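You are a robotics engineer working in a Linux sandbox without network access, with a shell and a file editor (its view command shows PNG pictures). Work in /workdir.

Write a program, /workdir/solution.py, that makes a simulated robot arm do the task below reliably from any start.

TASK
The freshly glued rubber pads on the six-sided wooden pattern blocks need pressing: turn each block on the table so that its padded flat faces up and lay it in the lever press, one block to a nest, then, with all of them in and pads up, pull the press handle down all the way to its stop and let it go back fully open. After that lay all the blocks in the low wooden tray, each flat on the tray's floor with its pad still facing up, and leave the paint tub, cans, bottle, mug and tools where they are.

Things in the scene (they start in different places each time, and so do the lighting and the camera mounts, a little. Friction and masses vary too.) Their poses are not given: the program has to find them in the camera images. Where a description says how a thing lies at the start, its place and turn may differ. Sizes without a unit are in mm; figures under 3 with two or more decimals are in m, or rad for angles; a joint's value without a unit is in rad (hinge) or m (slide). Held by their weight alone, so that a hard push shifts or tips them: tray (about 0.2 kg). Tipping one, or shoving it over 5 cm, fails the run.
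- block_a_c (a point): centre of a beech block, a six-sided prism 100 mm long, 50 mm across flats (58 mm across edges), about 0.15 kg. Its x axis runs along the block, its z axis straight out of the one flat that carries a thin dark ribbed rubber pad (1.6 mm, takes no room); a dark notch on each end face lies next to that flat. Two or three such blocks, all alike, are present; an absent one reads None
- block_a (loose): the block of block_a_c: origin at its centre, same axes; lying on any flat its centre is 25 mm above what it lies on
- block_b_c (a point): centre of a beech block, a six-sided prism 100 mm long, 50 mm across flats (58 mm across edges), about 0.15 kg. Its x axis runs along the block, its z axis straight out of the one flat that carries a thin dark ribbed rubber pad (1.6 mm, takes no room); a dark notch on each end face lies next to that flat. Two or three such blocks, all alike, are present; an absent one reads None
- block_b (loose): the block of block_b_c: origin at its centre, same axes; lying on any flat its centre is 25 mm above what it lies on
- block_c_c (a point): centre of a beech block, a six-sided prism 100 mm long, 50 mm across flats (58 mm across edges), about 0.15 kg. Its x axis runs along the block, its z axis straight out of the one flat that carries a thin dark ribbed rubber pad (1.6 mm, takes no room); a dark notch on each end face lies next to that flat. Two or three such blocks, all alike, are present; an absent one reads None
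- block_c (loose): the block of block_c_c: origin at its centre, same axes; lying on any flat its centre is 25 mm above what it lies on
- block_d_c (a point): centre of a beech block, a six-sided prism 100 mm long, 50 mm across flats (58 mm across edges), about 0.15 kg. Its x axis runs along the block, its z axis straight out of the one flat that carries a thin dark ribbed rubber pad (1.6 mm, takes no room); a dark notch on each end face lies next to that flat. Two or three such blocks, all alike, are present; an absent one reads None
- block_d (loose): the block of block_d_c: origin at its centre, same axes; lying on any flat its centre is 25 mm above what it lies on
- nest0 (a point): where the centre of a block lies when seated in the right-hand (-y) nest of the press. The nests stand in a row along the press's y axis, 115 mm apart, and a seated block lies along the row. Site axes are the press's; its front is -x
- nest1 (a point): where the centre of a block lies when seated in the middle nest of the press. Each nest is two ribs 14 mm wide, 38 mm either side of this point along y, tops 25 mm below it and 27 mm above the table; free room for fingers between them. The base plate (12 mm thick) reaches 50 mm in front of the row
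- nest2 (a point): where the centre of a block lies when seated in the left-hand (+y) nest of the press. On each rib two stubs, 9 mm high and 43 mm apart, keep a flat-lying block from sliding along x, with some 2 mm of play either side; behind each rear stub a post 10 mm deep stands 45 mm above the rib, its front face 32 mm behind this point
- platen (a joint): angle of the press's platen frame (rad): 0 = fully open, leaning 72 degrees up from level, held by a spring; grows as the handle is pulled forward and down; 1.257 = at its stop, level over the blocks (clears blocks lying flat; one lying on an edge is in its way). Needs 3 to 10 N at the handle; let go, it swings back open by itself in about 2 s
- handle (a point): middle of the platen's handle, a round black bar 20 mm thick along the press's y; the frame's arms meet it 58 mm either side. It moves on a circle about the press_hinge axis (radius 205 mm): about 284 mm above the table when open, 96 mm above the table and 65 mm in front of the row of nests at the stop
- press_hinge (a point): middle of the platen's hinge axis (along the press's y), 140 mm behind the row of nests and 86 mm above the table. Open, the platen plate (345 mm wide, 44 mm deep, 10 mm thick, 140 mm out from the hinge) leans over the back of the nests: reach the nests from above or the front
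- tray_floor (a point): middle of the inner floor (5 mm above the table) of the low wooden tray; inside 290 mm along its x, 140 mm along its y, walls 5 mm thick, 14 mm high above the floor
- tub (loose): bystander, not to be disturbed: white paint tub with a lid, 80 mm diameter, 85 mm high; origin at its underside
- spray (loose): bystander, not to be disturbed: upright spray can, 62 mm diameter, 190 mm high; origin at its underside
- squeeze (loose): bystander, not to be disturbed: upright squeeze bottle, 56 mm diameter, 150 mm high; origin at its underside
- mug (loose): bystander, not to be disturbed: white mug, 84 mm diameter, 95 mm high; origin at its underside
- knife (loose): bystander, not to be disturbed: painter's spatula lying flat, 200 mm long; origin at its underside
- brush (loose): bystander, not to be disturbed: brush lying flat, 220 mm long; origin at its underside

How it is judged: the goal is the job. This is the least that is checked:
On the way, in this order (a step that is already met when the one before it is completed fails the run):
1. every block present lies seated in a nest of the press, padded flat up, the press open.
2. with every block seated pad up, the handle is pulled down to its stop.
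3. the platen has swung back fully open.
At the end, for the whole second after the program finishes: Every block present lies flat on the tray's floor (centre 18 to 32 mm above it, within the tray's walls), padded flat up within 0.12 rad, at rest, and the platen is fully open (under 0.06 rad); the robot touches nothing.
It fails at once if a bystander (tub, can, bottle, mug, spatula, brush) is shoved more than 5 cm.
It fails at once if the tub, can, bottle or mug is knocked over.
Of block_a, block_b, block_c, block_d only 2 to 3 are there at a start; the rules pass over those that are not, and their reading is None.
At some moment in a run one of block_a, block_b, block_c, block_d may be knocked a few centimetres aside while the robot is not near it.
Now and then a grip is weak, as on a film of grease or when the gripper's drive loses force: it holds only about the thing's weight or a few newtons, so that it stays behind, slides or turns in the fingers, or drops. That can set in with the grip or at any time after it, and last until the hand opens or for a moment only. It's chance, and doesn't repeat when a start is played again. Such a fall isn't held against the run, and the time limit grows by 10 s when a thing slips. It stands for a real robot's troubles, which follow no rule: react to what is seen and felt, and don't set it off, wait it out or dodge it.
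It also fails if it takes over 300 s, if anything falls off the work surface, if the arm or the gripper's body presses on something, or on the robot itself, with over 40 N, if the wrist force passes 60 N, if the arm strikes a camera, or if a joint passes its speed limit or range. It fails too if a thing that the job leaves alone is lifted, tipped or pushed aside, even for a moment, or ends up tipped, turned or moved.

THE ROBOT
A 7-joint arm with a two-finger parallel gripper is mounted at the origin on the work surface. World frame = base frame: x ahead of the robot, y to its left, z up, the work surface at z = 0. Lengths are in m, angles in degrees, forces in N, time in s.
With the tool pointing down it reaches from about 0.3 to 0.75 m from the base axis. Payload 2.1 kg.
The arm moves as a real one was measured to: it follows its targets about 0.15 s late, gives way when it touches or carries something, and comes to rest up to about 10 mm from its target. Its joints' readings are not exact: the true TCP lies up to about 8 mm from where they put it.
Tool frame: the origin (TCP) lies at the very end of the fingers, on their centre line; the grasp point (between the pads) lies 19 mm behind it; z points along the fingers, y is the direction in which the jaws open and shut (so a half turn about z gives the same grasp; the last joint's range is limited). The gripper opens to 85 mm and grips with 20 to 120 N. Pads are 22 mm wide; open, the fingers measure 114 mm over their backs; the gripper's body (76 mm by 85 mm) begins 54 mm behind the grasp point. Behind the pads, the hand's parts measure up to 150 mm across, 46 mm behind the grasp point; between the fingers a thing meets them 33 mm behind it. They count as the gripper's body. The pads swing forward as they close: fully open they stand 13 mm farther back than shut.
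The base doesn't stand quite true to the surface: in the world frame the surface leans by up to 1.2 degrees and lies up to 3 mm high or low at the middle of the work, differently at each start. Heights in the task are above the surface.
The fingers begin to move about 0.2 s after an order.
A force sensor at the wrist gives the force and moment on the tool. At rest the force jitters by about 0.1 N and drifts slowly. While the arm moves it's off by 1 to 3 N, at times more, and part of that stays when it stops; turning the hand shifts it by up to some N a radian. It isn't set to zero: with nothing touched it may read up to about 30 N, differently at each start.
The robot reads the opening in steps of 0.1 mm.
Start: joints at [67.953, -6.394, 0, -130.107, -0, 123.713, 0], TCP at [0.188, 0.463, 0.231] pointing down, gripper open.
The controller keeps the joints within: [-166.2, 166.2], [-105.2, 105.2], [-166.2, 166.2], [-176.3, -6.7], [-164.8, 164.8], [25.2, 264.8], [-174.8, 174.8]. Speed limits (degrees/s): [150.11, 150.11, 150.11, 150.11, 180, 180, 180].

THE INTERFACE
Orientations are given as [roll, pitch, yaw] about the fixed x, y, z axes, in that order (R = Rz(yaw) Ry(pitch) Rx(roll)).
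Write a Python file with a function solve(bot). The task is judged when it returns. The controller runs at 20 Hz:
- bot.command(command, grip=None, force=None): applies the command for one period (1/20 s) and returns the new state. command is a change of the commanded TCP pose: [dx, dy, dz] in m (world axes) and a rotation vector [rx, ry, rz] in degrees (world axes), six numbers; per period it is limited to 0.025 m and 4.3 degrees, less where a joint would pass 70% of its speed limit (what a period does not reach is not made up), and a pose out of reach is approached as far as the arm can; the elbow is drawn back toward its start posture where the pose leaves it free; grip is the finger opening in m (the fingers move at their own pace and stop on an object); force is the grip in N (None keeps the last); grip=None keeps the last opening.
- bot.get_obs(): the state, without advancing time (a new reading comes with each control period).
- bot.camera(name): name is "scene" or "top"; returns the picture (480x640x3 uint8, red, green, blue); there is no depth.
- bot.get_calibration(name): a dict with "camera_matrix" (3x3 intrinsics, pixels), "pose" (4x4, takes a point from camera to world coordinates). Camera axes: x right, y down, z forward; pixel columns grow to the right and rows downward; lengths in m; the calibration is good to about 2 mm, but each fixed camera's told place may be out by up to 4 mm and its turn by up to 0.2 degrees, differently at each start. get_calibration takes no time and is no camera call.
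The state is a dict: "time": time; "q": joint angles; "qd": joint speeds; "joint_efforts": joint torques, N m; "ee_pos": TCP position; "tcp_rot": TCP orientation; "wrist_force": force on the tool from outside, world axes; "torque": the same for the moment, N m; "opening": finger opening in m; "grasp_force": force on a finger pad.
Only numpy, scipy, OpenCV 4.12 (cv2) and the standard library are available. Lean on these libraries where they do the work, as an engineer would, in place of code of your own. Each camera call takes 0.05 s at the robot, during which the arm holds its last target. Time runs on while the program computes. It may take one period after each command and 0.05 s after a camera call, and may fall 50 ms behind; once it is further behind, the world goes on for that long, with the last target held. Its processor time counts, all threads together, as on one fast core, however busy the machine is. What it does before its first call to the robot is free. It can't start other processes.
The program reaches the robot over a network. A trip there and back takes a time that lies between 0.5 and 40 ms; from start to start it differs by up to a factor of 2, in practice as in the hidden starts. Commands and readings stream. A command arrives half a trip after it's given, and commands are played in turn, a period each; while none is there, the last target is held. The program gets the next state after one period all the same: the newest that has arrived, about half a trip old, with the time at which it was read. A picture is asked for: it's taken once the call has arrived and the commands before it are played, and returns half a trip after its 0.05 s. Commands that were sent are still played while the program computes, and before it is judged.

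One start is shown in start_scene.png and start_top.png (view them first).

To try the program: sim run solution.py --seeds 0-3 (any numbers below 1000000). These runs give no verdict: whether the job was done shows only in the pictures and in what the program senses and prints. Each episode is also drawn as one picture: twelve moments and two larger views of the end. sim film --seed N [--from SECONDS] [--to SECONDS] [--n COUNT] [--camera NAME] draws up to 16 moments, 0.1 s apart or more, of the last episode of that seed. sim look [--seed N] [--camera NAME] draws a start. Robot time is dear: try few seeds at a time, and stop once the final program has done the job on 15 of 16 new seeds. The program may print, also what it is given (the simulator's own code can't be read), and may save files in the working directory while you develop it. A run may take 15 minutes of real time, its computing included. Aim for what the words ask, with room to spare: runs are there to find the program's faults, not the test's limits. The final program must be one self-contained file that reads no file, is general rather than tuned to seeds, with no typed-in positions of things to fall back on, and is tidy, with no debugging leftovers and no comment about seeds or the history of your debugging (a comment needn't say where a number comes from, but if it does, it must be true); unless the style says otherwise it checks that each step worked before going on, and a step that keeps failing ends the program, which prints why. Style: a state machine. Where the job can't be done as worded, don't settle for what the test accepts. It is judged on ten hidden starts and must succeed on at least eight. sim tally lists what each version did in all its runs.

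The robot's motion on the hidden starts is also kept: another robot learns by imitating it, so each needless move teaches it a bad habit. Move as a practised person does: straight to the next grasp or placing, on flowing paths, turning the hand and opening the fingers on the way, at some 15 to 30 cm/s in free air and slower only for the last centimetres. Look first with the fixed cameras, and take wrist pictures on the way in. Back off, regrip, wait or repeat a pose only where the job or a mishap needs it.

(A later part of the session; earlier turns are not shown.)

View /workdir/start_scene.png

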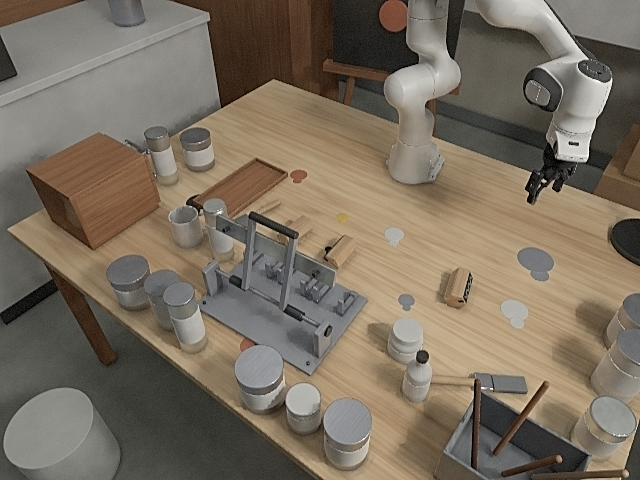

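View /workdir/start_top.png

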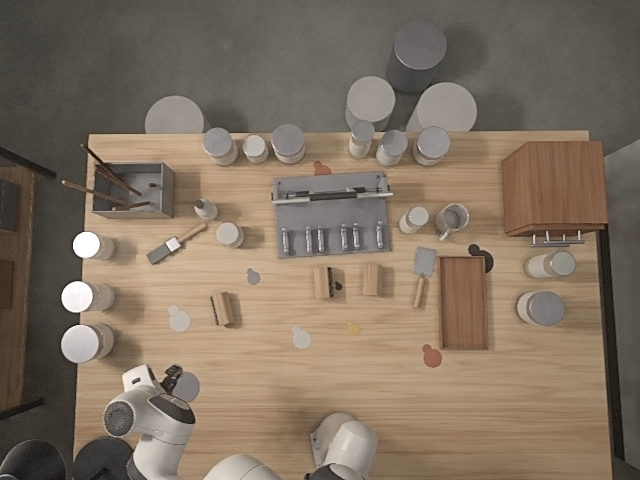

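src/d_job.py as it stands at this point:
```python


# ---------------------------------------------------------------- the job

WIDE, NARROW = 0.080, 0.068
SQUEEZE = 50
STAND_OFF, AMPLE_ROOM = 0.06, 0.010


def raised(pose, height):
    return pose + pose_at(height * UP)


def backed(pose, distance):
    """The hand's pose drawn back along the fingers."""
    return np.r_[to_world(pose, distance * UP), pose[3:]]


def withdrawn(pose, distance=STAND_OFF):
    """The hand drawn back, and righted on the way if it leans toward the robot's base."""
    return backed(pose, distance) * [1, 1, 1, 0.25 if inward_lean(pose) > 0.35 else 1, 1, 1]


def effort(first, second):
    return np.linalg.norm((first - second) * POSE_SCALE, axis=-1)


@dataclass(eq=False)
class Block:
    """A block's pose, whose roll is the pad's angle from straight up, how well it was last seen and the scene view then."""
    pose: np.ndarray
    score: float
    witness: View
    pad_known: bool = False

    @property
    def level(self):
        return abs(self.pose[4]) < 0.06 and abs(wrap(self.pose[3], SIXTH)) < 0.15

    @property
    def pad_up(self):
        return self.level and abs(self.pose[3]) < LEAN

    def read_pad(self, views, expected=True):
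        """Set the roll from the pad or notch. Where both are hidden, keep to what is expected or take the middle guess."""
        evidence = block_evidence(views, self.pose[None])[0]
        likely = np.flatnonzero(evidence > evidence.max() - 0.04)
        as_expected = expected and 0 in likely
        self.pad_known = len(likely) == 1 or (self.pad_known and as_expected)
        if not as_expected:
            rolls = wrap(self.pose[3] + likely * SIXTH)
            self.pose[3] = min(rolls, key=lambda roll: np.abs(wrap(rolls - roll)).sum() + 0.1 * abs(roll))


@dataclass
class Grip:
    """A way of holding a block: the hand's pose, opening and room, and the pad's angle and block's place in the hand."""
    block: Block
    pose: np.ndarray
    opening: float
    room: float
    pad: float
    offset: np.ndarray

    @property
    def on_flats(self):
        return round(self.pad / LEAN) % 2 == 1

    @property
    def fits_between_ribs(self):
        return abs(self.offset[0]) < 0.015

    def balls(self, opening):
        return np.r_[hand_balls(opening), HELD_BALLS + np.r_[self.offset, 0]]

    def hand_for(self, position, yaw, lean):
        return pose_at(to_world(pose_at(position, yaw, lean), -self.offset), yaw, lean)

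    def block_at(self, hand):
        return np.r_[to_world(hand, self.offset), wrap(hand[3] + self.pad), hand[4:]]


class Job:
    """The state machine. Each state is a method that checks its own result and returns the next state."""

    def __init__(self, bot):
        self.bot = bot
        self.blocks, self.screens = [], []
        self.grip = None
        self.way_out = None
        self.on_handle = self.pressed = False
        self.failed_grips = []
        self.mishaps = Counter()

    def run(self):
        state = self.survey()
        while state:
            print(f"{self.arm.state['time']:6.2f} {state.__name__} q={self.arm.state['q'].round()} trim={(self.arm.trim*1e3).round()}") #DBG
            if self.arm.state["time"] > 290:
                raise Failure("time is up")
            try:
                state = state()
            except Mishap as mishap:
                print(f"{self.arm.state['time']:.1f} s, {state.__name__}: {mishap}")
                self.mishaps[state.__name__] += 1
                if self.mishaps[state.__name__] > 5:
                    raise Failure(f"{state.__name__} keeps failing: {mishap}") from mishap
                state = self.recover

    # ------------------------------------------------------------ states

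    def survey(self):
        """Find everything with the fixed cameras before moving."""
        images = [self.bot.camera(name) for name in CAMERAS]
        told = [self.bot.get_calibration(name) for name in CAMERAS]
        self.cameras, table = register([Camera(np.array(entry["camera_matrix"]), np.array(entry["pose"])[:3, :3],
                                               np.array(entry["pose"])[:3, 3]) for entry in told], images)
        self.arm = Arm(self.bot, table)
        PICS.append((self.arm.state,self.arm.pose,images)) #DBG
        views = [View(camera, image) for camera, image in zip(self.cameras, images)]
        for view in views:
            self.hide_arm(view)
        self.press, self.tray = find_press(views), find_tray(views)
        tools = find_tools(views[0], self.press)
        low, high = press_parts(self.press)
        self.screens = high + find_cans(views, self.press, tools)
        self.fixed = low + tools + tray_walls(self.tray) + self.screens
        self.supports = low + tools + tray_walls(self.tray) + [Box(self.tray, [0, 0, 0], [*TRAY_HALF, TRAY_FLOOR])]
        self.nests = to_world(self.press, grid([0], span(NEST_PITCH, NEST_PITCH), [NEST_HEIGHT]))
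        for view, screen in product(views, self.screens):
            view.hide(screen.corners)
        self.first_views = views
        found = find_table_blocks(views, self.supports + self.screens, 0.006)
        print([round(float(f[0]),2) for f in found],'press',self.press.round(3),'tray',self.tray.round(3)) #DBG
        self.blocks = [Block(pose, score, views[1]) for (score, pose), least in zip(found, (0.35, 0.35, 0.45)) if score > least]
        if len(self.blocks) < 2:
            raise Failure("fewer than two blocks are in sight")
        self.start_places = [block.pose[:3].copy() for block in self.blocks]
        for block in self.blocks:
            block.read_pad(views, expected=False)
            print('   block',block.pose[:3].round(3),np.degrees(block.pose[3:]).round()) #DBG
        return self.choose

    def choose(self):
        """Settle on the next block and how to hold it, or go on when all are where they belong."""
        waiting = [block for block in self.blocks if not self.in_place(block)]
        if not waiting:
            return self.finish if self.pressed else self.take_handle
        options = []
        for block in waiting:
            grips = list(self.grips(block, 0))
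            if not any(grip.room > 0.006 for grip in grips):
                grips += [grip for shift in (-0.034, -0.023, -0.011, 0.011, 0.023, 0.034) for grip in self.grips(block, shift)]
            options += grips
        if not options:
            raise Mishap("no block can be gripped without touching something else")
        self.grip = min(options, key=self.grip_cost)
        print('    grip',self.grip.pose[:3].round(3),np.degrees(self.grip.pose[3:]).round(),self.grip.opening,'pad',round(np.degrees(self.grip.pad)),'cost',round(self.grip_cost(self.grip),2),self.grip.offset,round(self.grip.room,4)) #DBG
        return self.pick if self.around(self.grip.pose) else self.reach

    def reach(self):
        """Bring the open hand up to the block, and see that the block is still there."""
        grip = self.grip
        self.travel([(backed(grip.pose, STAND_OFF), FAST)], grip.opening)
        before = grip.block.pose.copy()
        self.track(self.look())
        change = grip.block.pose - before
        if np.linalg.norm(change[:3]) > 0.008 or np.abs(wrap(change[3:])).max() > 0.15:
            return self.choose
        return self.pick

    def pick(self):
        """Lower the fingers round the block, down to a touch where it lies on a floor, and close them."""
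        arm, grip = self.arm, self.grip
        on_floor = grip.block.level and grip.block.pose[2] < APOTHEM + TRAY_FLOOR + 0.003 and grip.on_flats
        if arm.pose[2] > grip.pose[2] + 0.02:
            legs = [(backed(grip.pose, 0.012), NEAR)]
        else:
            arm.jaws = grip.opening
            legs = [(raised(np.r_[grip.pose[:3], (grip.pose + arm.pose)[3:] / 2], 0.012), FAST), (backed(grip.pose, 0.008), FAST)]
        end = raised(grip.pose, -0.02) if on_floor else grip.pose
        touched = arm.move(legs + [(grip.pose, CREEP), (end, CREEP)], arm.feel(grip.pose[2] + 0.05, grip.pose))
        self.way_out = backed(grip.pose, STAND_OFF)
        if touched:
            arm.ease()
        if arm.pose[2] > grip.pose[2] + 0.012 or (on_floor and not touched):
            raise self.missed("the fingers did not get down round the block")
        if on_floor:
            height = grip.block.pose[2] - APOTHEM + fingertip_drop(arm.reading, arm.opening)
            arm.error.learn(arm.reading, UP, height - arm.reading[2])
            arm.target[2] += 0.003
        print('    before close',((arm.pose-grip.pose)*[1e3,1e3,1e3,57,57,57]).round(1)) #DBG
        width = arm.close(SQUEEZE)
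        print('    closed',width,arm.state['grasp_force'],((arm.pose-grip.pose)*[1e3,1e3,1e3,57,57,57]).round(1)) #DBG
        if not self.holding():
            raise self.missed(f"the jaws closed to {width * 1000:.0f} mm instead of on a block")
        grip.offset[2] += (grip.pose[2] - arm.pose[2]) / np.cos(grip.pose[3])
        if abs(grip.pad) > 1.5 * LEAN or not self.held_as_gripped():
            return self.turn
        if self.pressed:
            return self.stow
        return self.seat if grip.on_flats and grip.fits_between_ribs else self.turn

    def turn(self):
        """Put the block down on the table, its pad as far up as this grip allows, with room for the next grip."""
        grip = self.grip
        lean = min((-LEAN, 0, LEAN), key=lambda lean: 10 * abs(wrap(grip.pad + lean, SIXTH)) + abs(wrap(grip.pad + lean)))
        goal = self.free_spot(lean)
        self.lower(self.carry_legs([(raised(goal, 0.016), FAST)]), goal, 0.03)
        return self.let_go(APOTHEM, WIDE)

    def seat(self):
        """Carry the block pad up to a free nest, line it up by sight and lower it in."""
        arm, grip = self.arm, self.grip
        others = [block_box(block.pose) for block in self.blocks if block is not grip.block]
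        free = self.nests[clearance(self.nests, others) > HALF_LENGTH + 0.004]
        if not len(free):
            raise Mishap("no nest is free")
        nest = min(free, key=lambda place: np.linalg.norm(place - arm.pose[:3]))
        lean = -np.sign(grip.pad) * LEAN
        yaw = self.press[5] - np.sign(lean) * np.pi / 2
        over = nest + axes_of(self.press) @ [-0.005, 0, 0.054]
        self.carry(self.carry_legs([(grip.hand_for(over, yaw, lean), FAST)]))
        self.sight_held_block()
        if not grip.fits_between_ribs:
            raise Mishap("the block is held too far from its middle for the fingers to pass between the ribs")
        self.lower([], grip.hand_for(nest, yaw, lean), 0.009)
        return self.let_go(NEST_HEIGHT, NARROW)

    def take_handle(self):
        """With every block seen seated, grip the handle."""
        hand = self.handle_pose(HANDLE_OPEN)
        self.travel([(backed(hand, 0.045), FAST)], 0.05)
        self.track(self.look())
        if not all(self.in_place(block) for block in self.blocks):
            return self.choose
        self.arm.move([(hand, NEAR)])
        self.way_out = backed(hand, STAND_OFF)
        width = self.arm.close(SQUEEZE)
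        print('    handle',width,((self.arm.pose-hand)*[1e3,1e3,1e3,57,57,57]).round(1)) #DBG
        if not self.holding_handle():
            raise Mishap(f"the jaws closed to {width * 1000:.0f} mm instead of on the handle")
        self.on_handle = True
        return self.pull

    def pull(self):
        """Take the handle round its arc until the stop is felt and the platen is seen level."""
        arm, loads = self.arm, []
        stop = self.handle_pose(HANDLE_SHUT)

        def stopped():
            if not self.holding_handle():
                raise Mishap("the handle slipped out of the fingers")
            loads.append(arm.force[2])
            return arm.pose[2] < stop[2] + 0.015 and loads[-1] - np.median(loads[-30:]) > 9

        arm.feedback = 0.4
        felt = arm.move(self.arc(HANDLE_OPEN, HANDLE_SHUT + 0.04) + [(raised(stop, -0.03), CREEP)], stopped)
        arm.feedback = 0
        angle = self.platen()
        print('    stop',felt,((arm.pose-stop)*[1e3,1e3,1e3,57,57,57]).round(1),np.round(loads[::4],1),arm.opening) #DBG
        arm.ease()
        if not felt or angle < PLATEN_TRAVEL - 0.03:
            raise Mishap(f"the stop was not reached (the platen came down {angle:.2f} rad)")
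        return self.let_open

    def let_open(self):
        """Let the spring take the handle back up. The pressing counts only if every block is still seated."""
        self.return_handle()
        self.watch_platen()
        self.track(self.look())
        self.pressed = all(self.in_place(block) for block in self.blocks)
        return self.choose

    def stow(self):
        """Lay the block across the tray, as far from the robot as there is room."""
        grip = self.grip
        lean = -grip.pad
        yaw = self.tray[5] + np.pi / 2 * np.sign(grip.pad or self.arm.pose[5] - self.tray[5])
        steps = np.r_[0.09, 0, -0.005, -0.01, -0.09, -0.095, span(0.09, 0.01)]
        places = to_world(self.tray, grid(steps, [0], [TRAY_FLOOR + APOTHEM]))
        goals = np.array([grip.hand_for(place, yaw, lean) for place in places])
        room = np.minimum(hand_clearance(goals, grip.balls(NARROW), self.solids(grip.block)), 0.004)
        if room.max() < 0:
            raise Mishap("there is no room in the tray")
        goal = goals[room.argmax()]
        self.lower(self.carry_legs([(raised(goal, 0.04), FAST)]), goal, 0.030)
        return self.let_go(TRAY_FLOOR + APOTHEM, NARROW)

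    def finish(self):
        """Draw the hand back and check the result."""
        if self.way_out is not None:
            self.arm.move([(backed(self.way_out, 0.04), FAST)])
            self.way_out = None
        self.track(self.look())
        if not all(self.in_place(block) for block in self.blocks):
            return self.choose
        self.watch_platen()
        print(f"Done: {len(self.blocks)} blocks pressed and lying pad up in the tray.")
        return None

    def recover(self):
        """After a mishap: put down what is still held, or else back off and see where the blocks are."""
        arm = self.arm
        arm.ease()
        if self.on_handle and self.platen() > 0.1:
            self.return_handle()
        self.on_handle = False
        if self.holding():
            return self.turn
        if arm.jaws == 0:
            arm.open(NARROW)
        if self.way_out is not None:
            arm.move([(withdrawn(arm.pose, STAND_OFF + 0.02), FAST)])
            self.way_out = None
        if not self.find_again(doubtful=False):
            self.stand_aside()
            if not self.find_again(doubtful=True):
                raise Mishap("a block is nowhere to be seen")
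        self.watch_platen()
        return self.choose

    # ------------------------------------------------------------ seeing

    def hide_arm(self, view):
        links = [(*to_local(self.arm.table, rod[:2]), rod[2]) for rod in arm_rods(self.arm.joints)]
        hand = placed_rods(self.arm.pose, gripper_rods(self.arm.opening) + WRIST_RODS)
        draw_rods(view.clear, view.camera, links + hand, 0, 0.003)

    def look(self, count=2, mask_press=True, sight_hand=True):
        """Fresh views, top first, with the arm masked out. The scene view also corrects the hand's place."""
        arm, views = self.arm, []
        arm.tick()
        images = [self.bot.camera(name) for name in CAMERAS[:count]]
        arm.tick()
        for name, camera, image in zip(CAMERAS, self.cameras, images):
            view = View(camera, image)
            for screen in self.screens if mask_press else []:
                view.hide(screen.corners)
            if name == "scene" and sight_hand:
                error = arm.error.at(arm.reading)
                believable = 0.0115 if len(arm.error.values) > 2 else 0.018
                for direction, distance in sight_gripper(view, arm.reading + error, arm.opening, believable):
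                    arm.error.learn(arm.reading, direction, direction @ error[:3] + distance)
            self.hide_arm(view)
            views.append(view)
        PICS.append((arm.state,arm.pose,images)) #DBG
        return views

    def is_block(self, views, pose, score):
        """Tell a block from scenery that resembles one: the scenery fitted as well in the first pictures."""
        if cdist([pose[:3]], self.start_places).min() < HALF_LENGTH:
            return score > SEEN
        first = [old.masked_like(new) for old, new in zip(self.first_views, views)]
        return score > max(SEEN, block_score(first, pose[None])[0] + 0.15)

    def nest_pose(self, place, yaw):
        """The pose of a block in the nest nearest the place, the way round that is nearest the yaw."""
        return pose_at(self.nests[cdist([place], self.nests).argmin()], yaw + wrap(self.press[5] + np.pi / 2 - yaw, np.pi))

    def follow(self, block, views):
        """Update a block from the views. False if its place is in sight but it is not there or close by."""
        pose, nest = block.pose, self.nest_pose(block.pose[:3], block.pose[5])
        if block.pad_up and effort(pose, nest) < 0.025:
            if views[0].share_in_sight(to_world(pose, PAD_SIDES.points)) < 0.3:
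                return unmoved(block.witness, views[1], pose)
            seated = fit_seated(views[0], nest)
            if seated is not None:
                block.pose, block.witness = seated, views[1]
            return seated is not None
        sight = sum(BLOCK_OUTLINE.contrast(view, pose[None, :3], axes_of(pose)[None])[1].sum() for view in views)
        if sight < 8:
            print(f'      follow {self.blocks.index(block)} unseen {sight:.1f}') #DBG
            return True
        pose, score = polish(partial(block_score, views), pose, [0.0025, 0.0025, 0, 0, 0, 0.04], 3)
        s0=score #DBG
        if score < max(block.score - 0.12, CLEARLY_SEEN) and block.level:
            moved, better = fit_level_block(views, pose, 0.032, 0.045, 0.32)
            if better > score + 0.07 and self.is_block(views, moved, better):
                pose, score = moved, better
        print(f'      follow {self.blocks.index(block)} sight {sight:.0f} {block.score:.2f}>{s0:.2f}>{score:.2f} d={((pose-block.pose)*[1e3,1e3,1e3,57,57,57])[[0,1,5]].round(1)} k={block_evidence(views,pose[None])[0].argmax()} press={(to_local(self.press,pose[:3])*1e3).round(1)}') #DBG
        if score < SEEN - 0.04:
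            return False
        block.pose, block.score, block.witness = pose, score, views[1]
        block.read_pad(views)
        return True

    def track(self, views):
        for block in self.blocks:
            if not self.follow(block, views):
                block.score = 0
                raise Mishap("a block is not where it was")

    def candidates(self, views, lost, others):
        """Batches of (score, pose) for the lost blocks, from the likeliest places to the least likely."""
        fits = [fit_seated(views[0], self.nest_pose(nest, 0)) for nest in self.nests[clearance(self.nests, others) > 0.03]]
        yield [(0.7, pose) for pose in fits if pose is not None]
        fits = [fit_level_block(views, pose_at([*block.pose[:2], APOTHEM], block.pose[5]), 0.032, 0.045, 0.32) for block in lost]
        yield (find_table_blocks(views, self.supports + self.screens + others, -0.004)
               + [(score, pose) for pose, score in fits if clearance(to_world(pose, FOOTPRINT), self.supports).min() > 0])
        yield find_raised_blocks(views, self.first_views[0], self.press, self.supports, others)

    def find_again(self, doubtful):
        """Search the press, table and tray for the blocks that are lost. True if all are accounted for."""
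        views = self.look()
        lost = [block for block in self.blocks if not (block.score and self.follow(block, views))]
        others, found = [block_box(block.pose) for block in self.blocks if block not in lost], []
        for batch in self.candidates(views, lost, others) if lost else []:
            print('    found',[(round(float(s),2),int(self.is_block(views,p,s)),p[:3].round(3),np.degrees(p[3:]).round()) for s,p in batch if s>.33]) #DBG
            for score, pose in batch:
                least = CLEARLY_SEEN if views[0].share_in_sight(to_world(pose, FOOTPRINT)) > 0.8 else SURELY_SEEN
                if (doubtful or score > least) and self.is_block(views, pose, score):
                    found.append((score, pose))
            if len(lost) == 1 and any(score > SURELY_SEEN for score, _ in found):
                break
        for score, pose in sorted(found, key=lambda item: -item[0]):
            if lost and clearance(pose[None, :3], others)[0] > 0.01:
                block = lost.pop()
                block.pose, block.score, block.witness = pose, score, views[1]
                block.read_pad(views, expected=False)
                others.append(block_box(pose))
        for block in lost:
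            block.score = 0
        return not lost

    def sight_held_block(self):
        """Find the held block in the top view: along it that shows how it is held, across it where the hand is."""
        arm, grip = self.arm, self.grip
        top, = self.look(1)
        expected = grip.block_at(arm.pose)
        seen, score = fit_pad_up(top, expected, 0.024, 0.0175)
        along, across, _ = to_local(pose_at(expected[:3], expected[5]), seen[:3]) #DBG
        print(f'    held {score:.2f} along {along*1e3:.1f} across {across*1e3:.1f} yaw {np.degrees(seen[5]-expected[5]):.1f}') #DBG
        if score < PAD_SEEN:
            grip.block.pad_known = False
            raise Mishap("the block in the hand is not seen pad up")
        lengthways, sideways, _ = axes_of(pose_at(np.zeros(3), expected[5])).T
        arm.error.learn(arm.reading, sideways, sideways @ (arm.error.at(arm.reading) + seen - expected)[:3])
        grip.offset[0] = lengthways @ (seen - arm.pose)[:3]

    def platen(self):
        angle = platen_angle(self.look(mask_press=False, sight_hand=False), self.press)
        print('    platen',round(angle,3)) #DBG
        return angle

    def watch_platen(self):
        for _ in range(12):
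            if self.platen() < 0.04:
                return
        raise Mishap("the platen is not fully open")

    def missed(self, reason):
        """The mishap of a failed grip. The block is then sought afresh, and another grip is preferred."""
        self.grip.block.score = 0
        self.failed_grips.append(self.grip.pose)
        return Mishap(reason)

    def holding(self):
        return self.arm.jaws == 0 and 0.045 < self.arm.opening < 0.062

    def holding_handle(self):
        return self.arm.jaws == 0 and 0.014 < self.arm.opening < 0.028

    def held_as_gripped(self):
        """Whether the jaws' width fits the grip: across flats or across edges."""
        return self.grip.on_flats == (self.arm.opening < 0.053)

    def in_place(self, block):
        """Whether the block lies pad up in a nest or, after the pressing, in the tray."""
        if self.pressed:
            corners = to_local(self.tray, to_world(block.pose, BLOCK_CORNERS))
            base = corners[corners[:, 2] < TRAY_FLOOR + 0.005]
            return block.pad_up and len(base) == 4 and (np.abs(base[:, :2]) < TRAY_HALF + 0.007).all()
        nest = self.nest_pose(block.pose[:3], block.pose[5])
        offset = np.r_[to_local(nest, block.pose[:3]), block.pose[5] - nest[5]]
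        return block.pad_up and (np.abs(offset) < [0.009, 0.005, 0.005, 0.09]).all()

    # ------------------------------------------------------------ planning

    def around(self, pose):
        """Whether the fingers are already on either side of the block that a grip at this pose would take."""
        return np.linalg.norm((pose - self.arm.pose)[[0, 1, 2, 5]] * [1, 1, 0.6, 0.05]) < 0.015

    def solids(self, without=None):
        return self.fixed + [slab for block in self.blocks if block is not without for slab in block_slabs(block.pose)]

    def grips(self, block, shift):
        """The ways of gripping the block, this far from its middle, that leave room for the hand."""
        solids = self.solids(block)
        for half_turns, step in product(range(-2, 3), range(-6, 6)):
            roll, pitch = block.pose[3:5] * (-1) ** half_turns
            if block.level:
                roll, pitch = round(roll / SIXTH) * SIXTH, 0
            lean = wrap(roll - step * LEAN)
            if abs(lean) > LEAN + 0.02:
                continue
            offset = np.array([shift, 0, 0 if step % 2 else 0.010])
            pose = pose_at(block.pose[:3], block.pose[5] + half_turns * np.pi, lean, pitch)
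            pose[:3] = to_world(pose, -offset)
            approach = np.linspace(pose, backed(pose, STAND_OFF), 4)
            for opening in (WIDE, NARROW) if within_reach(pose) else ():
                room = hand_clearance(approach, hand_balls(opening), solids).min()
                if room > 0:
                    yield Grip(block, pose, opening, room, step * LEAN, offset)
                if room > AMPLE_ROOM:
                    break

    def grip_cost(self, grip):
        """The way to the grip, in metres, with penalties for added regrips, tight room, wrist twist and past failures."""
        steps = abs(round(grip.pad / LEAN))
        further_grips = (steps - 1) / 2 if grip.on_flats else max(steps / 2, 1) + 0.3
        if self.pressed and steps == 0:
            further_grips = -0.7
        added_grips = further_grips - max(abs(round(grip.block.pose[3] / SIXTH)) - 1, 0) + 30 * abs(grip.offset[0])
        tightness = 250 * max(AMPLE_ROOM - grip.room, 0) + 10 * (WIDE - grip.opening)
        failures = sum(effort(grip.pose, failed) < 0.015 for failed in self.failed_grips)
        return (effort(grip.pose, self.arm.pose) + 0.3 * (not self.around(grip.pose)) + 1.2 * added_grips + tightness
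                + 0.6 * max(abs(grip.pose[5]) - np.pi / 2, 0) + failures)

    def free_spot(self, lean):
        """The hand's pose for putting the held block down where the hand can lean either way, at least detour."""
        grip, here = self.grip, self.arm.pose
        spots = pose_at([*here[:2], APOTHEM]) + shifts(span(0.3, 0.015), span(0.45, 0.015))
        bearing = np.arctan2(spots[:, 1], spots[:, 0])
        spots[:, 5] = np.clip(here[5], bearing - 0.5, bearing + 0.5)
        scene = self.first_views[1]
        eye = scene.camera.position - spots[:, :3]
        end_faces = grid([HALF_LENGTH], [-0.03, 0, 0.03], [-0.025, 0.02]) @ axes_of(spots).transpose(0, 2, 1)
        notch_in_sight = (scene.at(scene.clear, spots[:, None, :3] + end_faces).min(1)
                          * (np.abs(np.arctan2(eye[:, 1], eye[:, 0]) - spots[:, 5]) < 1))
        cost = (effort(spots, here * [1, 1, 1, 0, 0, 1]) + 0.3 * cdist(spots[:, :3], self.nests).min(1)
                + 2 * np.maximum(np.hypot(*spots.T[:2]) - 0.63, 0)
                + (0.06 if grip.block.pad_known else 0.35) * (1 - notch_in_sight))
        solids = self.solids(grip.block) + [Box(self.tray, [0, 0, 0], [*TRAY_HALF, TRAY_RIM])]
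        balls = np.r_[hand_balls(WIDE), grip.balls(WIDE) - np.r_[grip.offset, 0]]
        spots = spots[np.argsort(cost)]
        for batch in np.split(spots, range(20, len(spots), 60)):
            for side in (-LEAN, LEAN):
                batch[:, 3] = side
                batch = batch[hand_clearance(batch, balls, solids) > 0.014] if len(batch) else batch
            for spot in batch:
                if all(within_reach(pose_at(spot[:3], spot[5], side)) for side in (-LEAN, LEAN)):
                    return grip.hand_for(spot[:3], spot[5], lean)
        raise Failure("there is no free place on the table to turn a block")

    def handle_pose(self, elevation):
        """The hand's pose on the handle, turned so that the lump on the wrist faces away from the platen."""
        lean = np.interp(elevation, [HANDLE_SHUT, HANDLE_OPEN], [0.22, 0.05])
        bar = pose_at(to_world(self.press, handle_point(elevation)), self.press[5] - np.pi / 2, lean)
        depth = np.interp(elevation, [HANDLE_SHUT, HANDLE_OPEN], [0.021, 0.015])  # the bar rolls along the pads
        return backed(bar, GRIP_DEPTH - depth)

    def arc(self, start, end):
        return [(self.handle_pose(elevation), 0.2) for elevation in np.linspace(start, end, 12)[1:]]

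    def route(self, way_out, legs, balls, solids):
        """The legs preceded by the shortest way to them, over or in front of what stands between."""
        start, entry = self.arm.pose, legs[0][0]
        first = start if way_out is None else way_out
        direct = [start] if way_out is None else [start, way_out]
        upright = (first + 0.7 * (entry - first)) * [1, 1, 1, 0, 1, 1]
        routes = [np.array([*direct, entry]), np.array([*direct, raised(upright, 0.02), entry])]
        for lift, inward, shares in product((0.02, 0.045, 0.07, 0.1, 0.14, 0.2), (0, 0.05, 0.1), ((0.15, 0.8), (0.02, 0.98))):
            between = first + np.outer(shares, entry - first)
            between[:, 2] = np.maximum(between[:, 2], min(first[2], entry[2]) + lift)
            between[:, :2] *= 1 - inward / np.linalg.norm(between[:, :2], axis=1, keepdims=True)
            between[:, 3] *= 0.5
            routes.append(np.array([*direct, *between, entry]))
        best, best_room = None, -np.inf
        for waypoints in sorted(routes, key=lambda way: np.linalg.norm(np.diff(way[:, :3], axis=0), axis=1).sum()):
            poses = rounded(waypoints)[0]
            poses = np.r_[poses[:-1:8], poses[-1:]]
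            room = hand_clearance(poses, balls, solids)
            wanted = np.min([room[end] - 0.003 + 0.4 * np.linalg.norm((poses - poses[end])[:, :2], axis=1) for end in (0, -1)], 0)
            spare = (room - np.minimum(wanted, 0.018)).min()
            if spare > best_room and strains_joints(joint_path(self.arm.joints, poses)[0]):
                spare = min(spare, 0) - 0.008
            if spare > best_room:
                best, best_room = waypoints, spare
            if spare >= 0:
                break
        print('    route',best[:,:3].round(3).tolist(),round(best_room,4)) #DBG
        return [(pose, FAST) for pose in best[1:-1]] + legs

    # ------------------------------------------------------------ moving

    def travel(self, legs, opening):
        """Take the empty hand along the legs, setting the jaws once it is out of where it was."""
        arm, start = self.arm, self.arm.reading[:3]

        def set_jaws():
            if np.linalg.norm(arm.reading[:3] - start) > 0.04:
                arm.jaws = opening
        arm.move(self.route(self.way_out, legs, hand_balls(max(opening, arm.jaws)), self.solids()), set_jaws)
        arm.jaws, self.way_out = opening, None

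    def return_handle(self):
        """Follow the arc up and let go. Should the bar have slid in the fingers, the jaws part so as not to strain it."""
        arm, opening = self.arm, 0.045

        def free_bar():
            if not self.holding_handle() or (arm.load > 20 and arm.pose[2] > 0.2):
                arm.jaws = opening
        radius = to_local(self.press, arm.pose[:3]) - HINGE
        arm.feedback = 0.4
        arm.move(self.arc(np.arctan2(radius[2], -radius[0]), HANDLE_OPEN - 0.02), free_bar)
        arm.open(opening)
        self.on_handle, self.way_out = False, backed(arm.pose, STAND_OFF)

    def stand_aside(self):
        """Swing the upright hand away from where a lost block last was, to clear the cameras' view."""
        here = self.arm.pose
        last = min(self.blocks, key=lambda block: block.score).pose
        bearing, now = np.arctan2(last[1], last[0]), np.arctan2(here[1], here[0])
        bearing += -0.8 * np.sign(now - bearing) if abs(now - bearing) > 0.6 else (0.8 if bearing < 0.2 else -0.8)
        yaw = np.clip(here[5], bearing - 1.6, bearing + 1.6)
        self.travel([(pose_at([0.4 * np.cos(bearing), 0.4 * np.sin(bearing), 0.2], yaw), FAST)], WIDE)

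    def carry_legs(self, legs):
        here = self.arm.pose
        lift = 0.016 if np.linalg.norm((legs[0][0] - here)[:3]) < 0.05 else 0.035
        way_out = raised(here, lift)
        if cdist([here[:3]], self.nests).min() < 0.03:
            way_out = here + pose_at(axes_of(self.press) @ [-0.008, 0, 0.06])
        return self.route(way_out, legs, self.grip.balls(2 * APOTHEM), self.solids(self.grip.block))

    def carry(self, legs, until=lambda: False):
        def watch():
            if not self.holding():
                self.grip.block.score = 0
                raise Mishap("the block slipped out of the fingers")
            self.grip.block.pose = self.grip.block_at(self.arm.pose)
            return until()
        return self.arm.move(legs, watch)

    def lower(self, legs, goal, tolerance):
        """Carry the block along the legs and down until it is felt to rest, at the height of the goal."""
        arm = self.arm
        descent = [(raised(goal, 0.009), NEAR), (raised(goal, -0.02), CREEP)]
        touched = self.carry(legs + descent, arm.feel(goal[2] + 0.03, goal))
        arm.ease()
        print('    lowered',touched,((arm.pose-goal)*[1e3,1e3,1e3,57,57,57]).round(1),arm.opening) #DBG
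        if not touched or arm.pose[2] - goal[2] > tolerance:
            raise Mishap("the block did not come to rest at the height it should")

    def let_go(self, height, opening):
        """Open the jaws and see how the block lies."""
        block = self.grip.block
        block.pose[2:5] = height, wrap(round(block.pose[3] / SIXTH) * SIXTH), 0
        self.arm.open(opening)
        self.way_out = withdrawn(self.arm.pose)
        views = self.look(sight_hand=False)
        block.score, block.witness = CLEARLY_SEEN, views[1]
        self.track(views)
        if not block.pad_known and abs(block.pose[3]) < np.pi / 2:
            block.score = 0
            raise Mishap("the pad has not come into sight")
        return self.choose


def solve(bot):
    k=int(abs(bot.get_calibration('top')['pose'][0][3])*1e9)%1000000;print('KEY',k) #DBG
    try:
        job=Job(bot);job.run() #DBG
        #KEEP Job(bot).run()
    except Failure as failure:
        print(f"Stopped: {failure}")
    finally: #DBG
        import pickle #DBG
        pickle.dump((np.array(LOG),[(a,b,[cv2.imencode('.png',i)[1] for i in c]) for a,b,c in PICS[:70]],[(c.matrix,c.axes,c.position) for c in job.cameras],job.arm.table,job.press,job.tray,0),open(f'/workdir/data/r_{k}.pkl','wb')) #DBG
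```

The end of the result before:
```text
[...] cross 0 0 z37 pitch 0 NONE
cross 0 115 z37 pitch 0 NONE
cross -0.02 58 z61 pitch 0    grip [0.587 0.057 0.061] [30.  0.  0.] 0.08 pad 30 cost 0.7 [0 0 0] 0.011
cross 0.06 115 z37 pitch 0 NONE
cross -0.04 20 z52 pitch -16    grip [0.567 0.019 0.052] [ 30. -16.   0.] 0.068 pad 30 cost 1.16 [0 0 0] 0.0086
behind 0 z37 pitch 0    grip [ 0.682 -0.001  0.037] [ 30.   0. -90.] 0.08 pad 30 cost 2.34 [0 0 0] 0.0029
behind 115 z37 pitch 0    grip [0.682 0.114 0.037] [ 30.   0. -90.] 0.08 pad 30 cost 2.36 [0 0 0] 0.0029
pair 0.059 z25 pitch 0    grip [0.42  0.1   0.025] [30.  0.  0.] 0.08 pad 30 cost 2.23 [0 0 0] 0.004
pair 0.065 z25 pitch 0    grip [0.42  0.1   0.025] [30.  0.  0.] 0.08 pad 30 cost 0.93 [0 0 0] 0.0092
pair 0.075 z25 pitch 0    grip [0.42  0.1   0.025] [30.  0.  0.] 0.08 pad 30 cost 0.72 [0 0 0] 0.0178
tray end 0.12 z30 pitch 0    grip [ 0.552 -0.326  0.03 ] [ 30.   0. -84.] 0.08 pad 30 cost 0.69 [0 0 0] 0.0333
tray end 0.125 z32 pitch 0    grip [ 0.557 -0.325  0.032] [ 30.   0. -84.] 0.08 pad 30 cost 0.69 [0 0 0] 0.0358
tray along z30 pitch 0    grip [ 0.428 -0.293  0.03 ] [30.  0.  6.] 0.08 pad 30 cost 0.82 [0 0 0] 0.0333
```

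```bash
cd /workdir; sed -i 's/0 if step % 2 else 0.010\])/0.0 if step % 2 else 0.010])/' src/d_job.py; cat mock.py
```

```text
from k import *
import io,contextlib,re
from multiprocessing import Pool
class Bot:
    def __init__(s,seed): s.d=load(seed);s.q=Q0;s.H=[Q0]*3;s.t=0;s.op=.085;s.lost=0;s.w=.05
    def camera(s,n): return s.d[n][0]
    def get_calibration(s,n): return s.d[n+'_cal']
    def get_obs(s):
        q=(s.H[-3]+s.H[-4 if len(s.H)>3 else -3])/2;p,R,_=fk(q);return dict(time=s.t,q=np.degrees(q),ee_pos=p,tcp_rot=Rotation.from_matrix(R).as_euler('xyz',degrees=True),wrist_force=np.zeros(3),opening=s.op,grasp_force=0)
    def command(s,c,g,f):
        p,R,_=fk(s.q);q=ik(s.q,p+c[:3],Rotation.from_rotvec(c[3:],degrees=True).as_matrix()@R,.05,.005,2)
        k=max(1,(abs(q-s.q)*20/JOINT_SPEEDS).max()/.7);s.lost+=np.linalg.norm(c[:3])*(1-1/k);s.q=s.q+(q-s.q)/k;s.H.append(s.q);s.t+=.05;s.op=g if g else s.w;return s.get_obs()
class J(Job):
    def look(s,count=2): s.arm.wait(.25);return []
    def track(s,v): pass
    def sight_held_block(s): s.arm.wait(.25)
    def watch_platen(s): pass
    def pick(s):
        s.bot.w=.05 if s.grip.on_flats else .057
        s.arm.feel=lambda b,n:(lambda:s.arm.pose[2]<n[2]-.002 and effort(s.arm.pose,n)<.02);s.arm.error.learn=lambda *a:0
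        return super().pick()
    def take_handle(s): s.bot.w=.02;return super().take_handle()
    def pull(s): s.arm.move(s.arc(HANDLE_OPEN,HANDLE_SHUT));s.arm.wait(.8);return s.let_open
def one(seed):
    b=Bot(seed);o=io.StringIO();LOG.clear()
    with contextlib.redirect_stdout(o):
        try:J(b).run()
        except Failure as e:print('FAIL',e)
    t=o.getvalue();open(f'data/mock{seed}.txt','w').write(t);H=np.degrees(b.H)
    pads=[abs(int(x)) for x in re.findall(r"block \[.*?\] \[ *(-?\d+)",t)];need=sum(max(p//60,1)+1 for p in pads)
    R=[(eval(a),float(c)) for a,c in re.findall(r"route (\[.*\]) (\S+)",t)]
    hi=max(max(p[2] for p in r)-max(r[0][2],r[-1][2]) for r,_ in R)
    return f"{seed:2d} {t.splitlines()[0].split('press')[0][:24]:24s} t={b.t:.0f} extra={t.count(' pick ')-need} cost={max(map(float,re.findall(r'cost (\S+)',t))):.1f} spare={min(c for _,c in R)*1e3:.0f} hi={hi:.2f} lost={b.lost*1e3:.0f} q3={abs(H[:,2]).max():.0f} q4={H[:,3].min():.0f} q5={abs(H[:,4]).max():.0f} q7={abs(H[:,6]).max():.0f} {t.splitlines()[-1][:30] if 'Done' not in t else ''}"
if __name__=='__main__': print('\n'.join(Pool(4).map(one,range(80))))
```

```bash
cd /workdir; sed -i 's/def look(s,count=2)/def look(s,count=2,**k)/; s/wait(.25);return \[\]/wait(.25);return [0,0]/; s/def track(s,v): pass/def track(s,v):\n        for b in s.blocks: b.pad_known=True/' mock.py; head -3 k.py; time OMP_NUM_THREADS=1 python3 mock.py
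```

```text
from w0 import *
LK=[(0,0.333,0),(0,0,-90),(0,0.316,90),(0.0825,0,90),(-0.0825,0.384,-90),(0,0,90),(0.088,0,90)]
Q0=np.radians([67.953,-6.394,0,-130.107,0,123.713,0])
 0 [0.85, 0.77, 0.11, -0.09 t=69 extra=0 cost=0.8 spare=0 hi=0.06 lost=0 q3=30 q4=-151 q5=60 q7=103 
 1 [0.77, 0.71]             t=64 extra=0 cost=0.7 spare=0 hi=0.06 lost=0 q3=32 q4=-154 q5=88 q7=116 
 2 [0.79, 0.79, 0.59, 0.08, t=91 extra=0 cost=0.8 spare=1 hi=0.07 lost=0 q3=34 q4=-152 q5=73 q7=123 
 3 [0.85, 0.71, -0.13]      t=62 extra=0 cost=0.8 spare=2 hi=0.06 lost=0 q3=29 q4=-143 q5=56 q7=103 
 4 [0.87, 0.86, 0.77, 0.2]  t=88 extra=1 cost=2.2 spare=1 hi=0.07 lost=0 q3=29 q4=-149 q5=60 q7=110 
 5 [0.83, 0.69, 0.07]       t=70 extra=0 cost=0.8 spare=0 hi=0.06 lost=0 q3=31 q4=-154 q5=67 q7=118 
 6 [0.71, 0.61, 0.6, 0.27]  t=97 extra=0 cost=1.0 spare=-2 hi=0.07 lost=0 q3=34 q4=-148 q5=51 q7=121 
 7 [0.83, 0.73, 0.24, 0.16] t=64 extra=0 cost=0.8 spare=1 hi=0.06 lost=0 q3=37 q4=-146 q5=67 q7=122 
 8 [0.83, 0.67]             t=55 extra=0 cost=0.8 spare=1 hi=0.06 lost=0 q3=26 q4=-152 q5=83 q7=108 
 9 [0.89, 0.74, 0.16]       t=61 extra=0 cost=0.8 spare=1 hi=0.06 lost=0 q3=24 q4=-148 q5=59 q7=102 
10 [0.81, 0.79, 0.67, 0.02] t=93 extra=0 cost=0.8 spare=0 hi=0.07 lost=0 q3=33 q4=-143 q5=65 q7=118 
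11 [0.85, 0.78]             t=67 extra=0 cost=0.7 spare=1 hi=0.06 lost=0 q3=26 q4=-144 q5=77 q7=110 
12 [0.89, 0.72, 0.07]       t=68 extra=0 cost=0.7 spare=0 hi=0.06 lost=0 q3=31 q4=-146 q5=107 q7=104 
13 [0.82, 0.69, -0.07]      t=62 extra=0 cost=0.8 spare=2 hi=0.06 lost=0 q3=28 q4=-150 q5=58 q7=117 
14 [0.73, 0.67, 0.61, 0.22] t=102 extra=0 cost=0.8 spare=1 hi=0.07 lost=0 q3=35 q4=-154 q5=84 q7=103 
15 [0.75, 0.65, 0.57, -0.11 t=97 extra=0 cost=0.8 spare=0 hi=0.07 lost=0 q3=27 q4=-158 q5=76 q7=110 
16 [0.85, 0.73, 0.71, 0.16, t=92 extra=0 cost=0.8 spare=1 hi=0.07 lost=0 q3=50 q4=-150 q5=84 q7=131 
17 [0.84, 0.8, 0.73, 0.28,  t=97 extra=0 cost=0.9 spare=0 hi=0.07 lost=0 q3=30 q4=-149 q5=59 q7=104 
18 [0.8, 0.68, 0.57, 0.27,  t=91 extra=0 cost=0.7 spare=1 hi=0.07 lost=0 q3=47 q4=-149 q5=88 q7=144 
19 [0.84, 0.79, 0.25, -0.12 t=55 extra=0 cost=0.8 spare=1 hi=0.06 lost=0 q3=26 q4=-142 q5=83 q7=106 
20 [0.73, 0.7]              t=67 extra=0 cost=0.8 spare=1 hi=0.06 lost=0 q3=38 q4=-152 q5=69 q7=117 
21 [0.9, 0.7]               t=69 extra=0 cost=0.8 spare=1 hi=0.06 lost=0 q3=31 q4=-146 q5=59 q7=130 
22 [0.76, 0.64, 0.58, 0.36] t=98 extra=0 cost=0.8 spare=0 hi=0.07 lost=0 q3=27 q4=-152 q5=93 q7=142 
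23 [0.88, 0.77]             t=57 extra=0 cost=0.8 spare=0 hi=0.06 lost=0 q3=47 q4=-152 q5=48 q7=109 
24 [0.79, 0.73, 0.24]       t=60 extra=0 cost=0.9 spare=1 hi=0.07 lost=0 q3=38 q4=-149 q5=65 q7=97 
25 [0.88, 0.7, 0.13, 0.13]  t=70 extra=0 cost=0.9 spare=1 hi=0.06 lost=0 q3=39 q4=-151 q5=72 q7=137 
26 [0.84, 0.67, 0.3]        t=66 extra=0 cost=0.9 spare=0 hi=0.07 lost=0 q3=29 q4=-150 q5=58 q7=103 
27 [0.84, 0.8, 0.72, -0.13] t=97 extra=0 cost=0.9 spare=1 hi=0.07 lost=0 q3=38 q4=-150 q5=72 q7=118 
28 [0.75, 0.64]             t=65 extra=0 cost=0.8 spare=1 hi=0.06 lost=0 q3=53 q4=-149 q5=83 q7=126 
29 [0.79, 0.71, 0.67]       t=82 extra=0 cost=0.8 spare=0 hi=0.07 lost=0 q3=30 q4=-150 q5=60 q7=114 
30 [0.83, 0.7, 0.62, 0.31,  t=96 extra=0 cost=0.8 spare=0 hi=0.09 lost=1 q3=37 q4=-147 q5=94 q7=104 
31 [0.86, 0.67, 0.28, 0.06] t=61 extra=0 cost=0.9 spare=1 hi=0.07 lost=0 q3=28 q4=-153 q5=51 q7=109 
32 [0.84, 0.66, 0.21]       t=67 extra=1 cost=2.0 spare=1 hi=0.06 lost=0 q3=30 q4=-146 q5=55 q7=123 
33 [0.86, 0.78, 0.22, 0.19] t=70 extra=0 cost=0.9 spare=2 hi=0.06 lost=0 q3=27 q4=-150 q5=54 q7=110 
34 [0.73, 0.71, 0.65]       t=82 extra=0 cost=0.8 spare=1 hi=0.07 lost=0 q3=31 q4=-148 q5=67 q7=114 
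35 [0.63, 0.62, 0.12]       t=64 extra=0 cost=2.0 spare=1 hi=0.06 lost=0 q3=40 q4=-147 q5=59 q7=124 
36 [0.84, 0.65, 0.3, 0.12,  t=69 extra=0 cost=0.8 spare=0 hi=0.06 lost=0 q3=32 q4=-153 q5=67 q7=107 
37 [0.73, 0.64, 0.12]       t=62 extra=0 cost=0.7 spare=1 hi=0.06 lost=0 q3=33 q4=-150 q5=67 q7=104 
38 [0.78, 0.71, -0.09]      t=73 extra=0 cost=0.8 spare=1 hi=0.06 lost=0 q3=26 q4=-152 q5=88 q7=108 
39 [0.74, 0.65, 0.65, 0.32, t=97 extra=0 cost=1.1 spare=0 hi=0.07 lost=0 q3=34 q4=-147 q5=49 q7=114 
40 [0.79, 0.55, 0.23, 0.13, t=71 extra=0 cost=0.8 spare=2 hi=0.06 lost=0 q3=32 q4=-158 q5=60 q7=139 
41 [0.81, 0.76, 0.7, 0.32]  t=85 extra=0 cost=0.8 spare=1 hi=0.07 lost=0 q3=24 q4=-152 q5=79 q7=147 
42 [0.85, 0.77, 0.35, 0.08] t=58 extra=0 cost=0.7 spare=0 hi=0.06 lost=0 q3=26 q4=-156 q5=90 q7=105 
43 [0.82, 0.76, 0.21, 0.11] t=58 extra=0 cost=0.8 spare=0 hi=0.06 lost=0 q3=48 q4=-142 q5=33 q7=116 
44 [0.83, 0.64, 0.3, 0.18]  t=69 extra=0 cost=0.7 spare=0 hi=0.06 lost=0 q3=40 q4=-152 q5=53 q7=108 
45 [0.75, 0.74, 0.62, 0.1]  t=83 extra=0 cost=0.8 spare=0 hi=0.07 lost=0 q3=29 q4=-152 q5=74 q7=103 
46 [0.83, 0.81, 0.63, 0.03] t=97 extra=0 cost=0.8 spare=0 hi=0.07 lost=0 q3=37 q4=-148 q5=65 q7=133 
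47 [0.81, 0.81, 0.28, 0.05] t=68 extra=0 cost=0.8 spare=1 hi=0.06 lost=0 q3=28 q4=-152 q5=74 q7=106 
48 [0.7, 0.61, 0.56]        t=85 extra=0 cost=0.8 spare=0 hi=0.07 lost=0 q3=24 q4=-150 q5=90 q7=106 
49 [0.79, 0.67, 0.15]       t=69 extra=0 cost=0.8 spare=1 hi=0.06 lost=0 q3=35 q4=-156 q5=78 q7=104 
50 [0.75, 0.71, -0.11]      t=70 extra=0 cost=0.8 spare=0 hi=0.06 lost=0 q3=26 q4=-142 q5=63 q7=105 
51 [0.87, 0.77, 0.66]       t=92 extra=0 cost=0.8 spare=1 hi=0.07 lost=0 q3=44 q4=-154 q5=107 q7=133 
52 [0.84, 0.7, -0.0]        t=62 extra=0 cost=0.8 spare=0 hi=0.06 lost=0 q3=41 q4=-144 q5=38 q7=143 
53 [0.83, 0.69, 0.68, 0.11] t=97 extra=0 cost=0.8 spare=2 hi=0.07 lost=0 q3=32 q4=-154 q5=58 q7=161 
54 [0.79, 0.72, 0.21]       t=76 extra=0 cost=0.8 spare=0 hi=0.06 lost=0 q3=28 q4=-148 q5=50 q7=111 
55 [0.8, 0.67, 0.58]        t=95 extra=0 cost=0.8 spare=1 hi=0.07 lost=0 q3=32 q4=-148 q5=63 q7=107 
56 [0.88, 0.73, 0.11]       t=68 extra=0 cost=0.8 spare=1 hi=0.06 lost=0 q3=18 q4=-154 q5=99 q7=109 
57 [0.85, 0.74, 0.72, 0.06] t=85 extra=0 cost=0.7 spare=1 hi=0.07 lost=0 q3=41 q4=-152 q5=114 q7=121 
58 [0.8, 0.66, 0.28, 0.16]  t=61 extra=0 cost=0.8 spare=2 hi=0.06 lost=0 q3=33 q4=-143 q5=58 q7=115 
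59 [0.84, 0.76, 0.61]       t=94 extra=0 cost=0.8 spare=1 hi=0.07 lost=0 q3=39 q4=-147 q5=69 q7=118 
60 [0.74, 0.64, 0.23]       t=55 extra=0 cost=0.8 spare=0 hi=0.06 lost=0 q3=22 q4=-145 q5=80 q7=113 
61 [0.82, 0.8, 0.71]        t=84 extra=0 cost=0.9 spare=0 hi=0.07 lost=0 q3=31 q4=-149 q5=72 q7=106 
62 [0.81, 0.75, 0.49, 0.32, t=94 extra=0 cost=0.8 spare=1 hi=0.07 lost=0 q3=54 q4=-162 q5=99 q7=154 
63 [0.83, 0.71, 0.32, 0.21] t=61 extra=0 cost=0.8 spare=2 hi=0.06 lost=0 q3=35 q4=-143 q5=43 q7=117 
64 [0.87, 0.57, 0.14]       t=69 extra=0 cost=0.8 spare=1 hi=0.07 lost=0 q3=20 q4=-153 q5=59 q7=99 
65 [0.73, 0.73]             t=72 extra=0 cost=0.8 spare=0 hi=0.06 lost=0 q3=32 q4=-150 q5=61 q7=104 
66 [0.88, 0.78, 0.7]        t=83 extra=0 cost=0.7 spare=1 hi=0.07 lost=0 q3=36 q4=-149 q5=63 q7=130 
67 [0.81, 0.78, 0.76]       t=96 extra=0 cost=0.8 spare=1 hi=0.07 lost=0 q3=31 q4=-154 q5=90 q7=130 
68 [0.87, 0.65, 0.31, 0.26, t=71 extra=0 cost=0.8 spare=1 hi=0.06 lost=0 q3=43 q4=-150 q5=100 q7=132 
69 [0.79, 0.43, 0.19]       t=71 extra=0 cost=0.7 spare=0 hi=0.06 lost=0 q3=36 q4=-154 q5=51 q7=117 
70 [0.88, 0.59, 0.53]       t=103 extra=0 cost=0.8 spare=0 hi=0.07 lost=0 q3=47 q4=-157 q5=63 q7=143 
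71 [0.71, 0.65, 0.15, -0.05 t=81 extra=0 cost=0.8 spare=2 hi=0.06 lost=0 q3=29 q4=-157 q5=92 q7=112 
72 [0.77, 0.64, 0.64, 0.05] t=97 extra=0 cost=0.8 spare=2 hi=0.07 lost=0 q3=33 q4=-155 q5=90 q7=139 
73 [0.85, 0.79, 0.24, 0.21] t=75 extra=0 cost=0.8 spare=1 hi=0.06 lost=0 q3=31 q4=-146 q5=56 q7=102 
74 [0.89, 0.67, 0.17]       t=70 extra=0 cost=0.7 spare=0 hi=0.06 lost=0 q3=30 q4=-146 q5=67 q7=111 
75 [0.86, 0.7, 0.23]        t=61 extra=0 cost=0.8 spare=1 hi=0.06 lost=0 q3=32 q4=-143 q5=53 q7=114 
76 [0.73, 0.68]             t=74 extra=0 cost=0.7 spare=0 hi=0.06 lost=0 q3=25 q4=-151 q5=100 q7=106 
77 [0.85, 0.81, 0.3, 0.15]  t=54 extra=0 cost=0.9 spare=1 hi=0.07 lost=0 q3=25 q4=-148 q5=65 q7=96 
78 [0.83, 0.76, 0.72, 0.29, t=95 extra=0 cost=0.8 spare=1 hi=0.07 lost=0 q3=24 q4=-151 q5=67 q7=102 
79 [0.79, 0.77, 0.66, 0.21] t=96 extra=0 cost=0.7 spare=1 hi=0.07 lost=0 q3=37 q4=-153 q5=74 q7=123 

real	1m12.263s
user	4m34.349s
sys	0m1.606s
```

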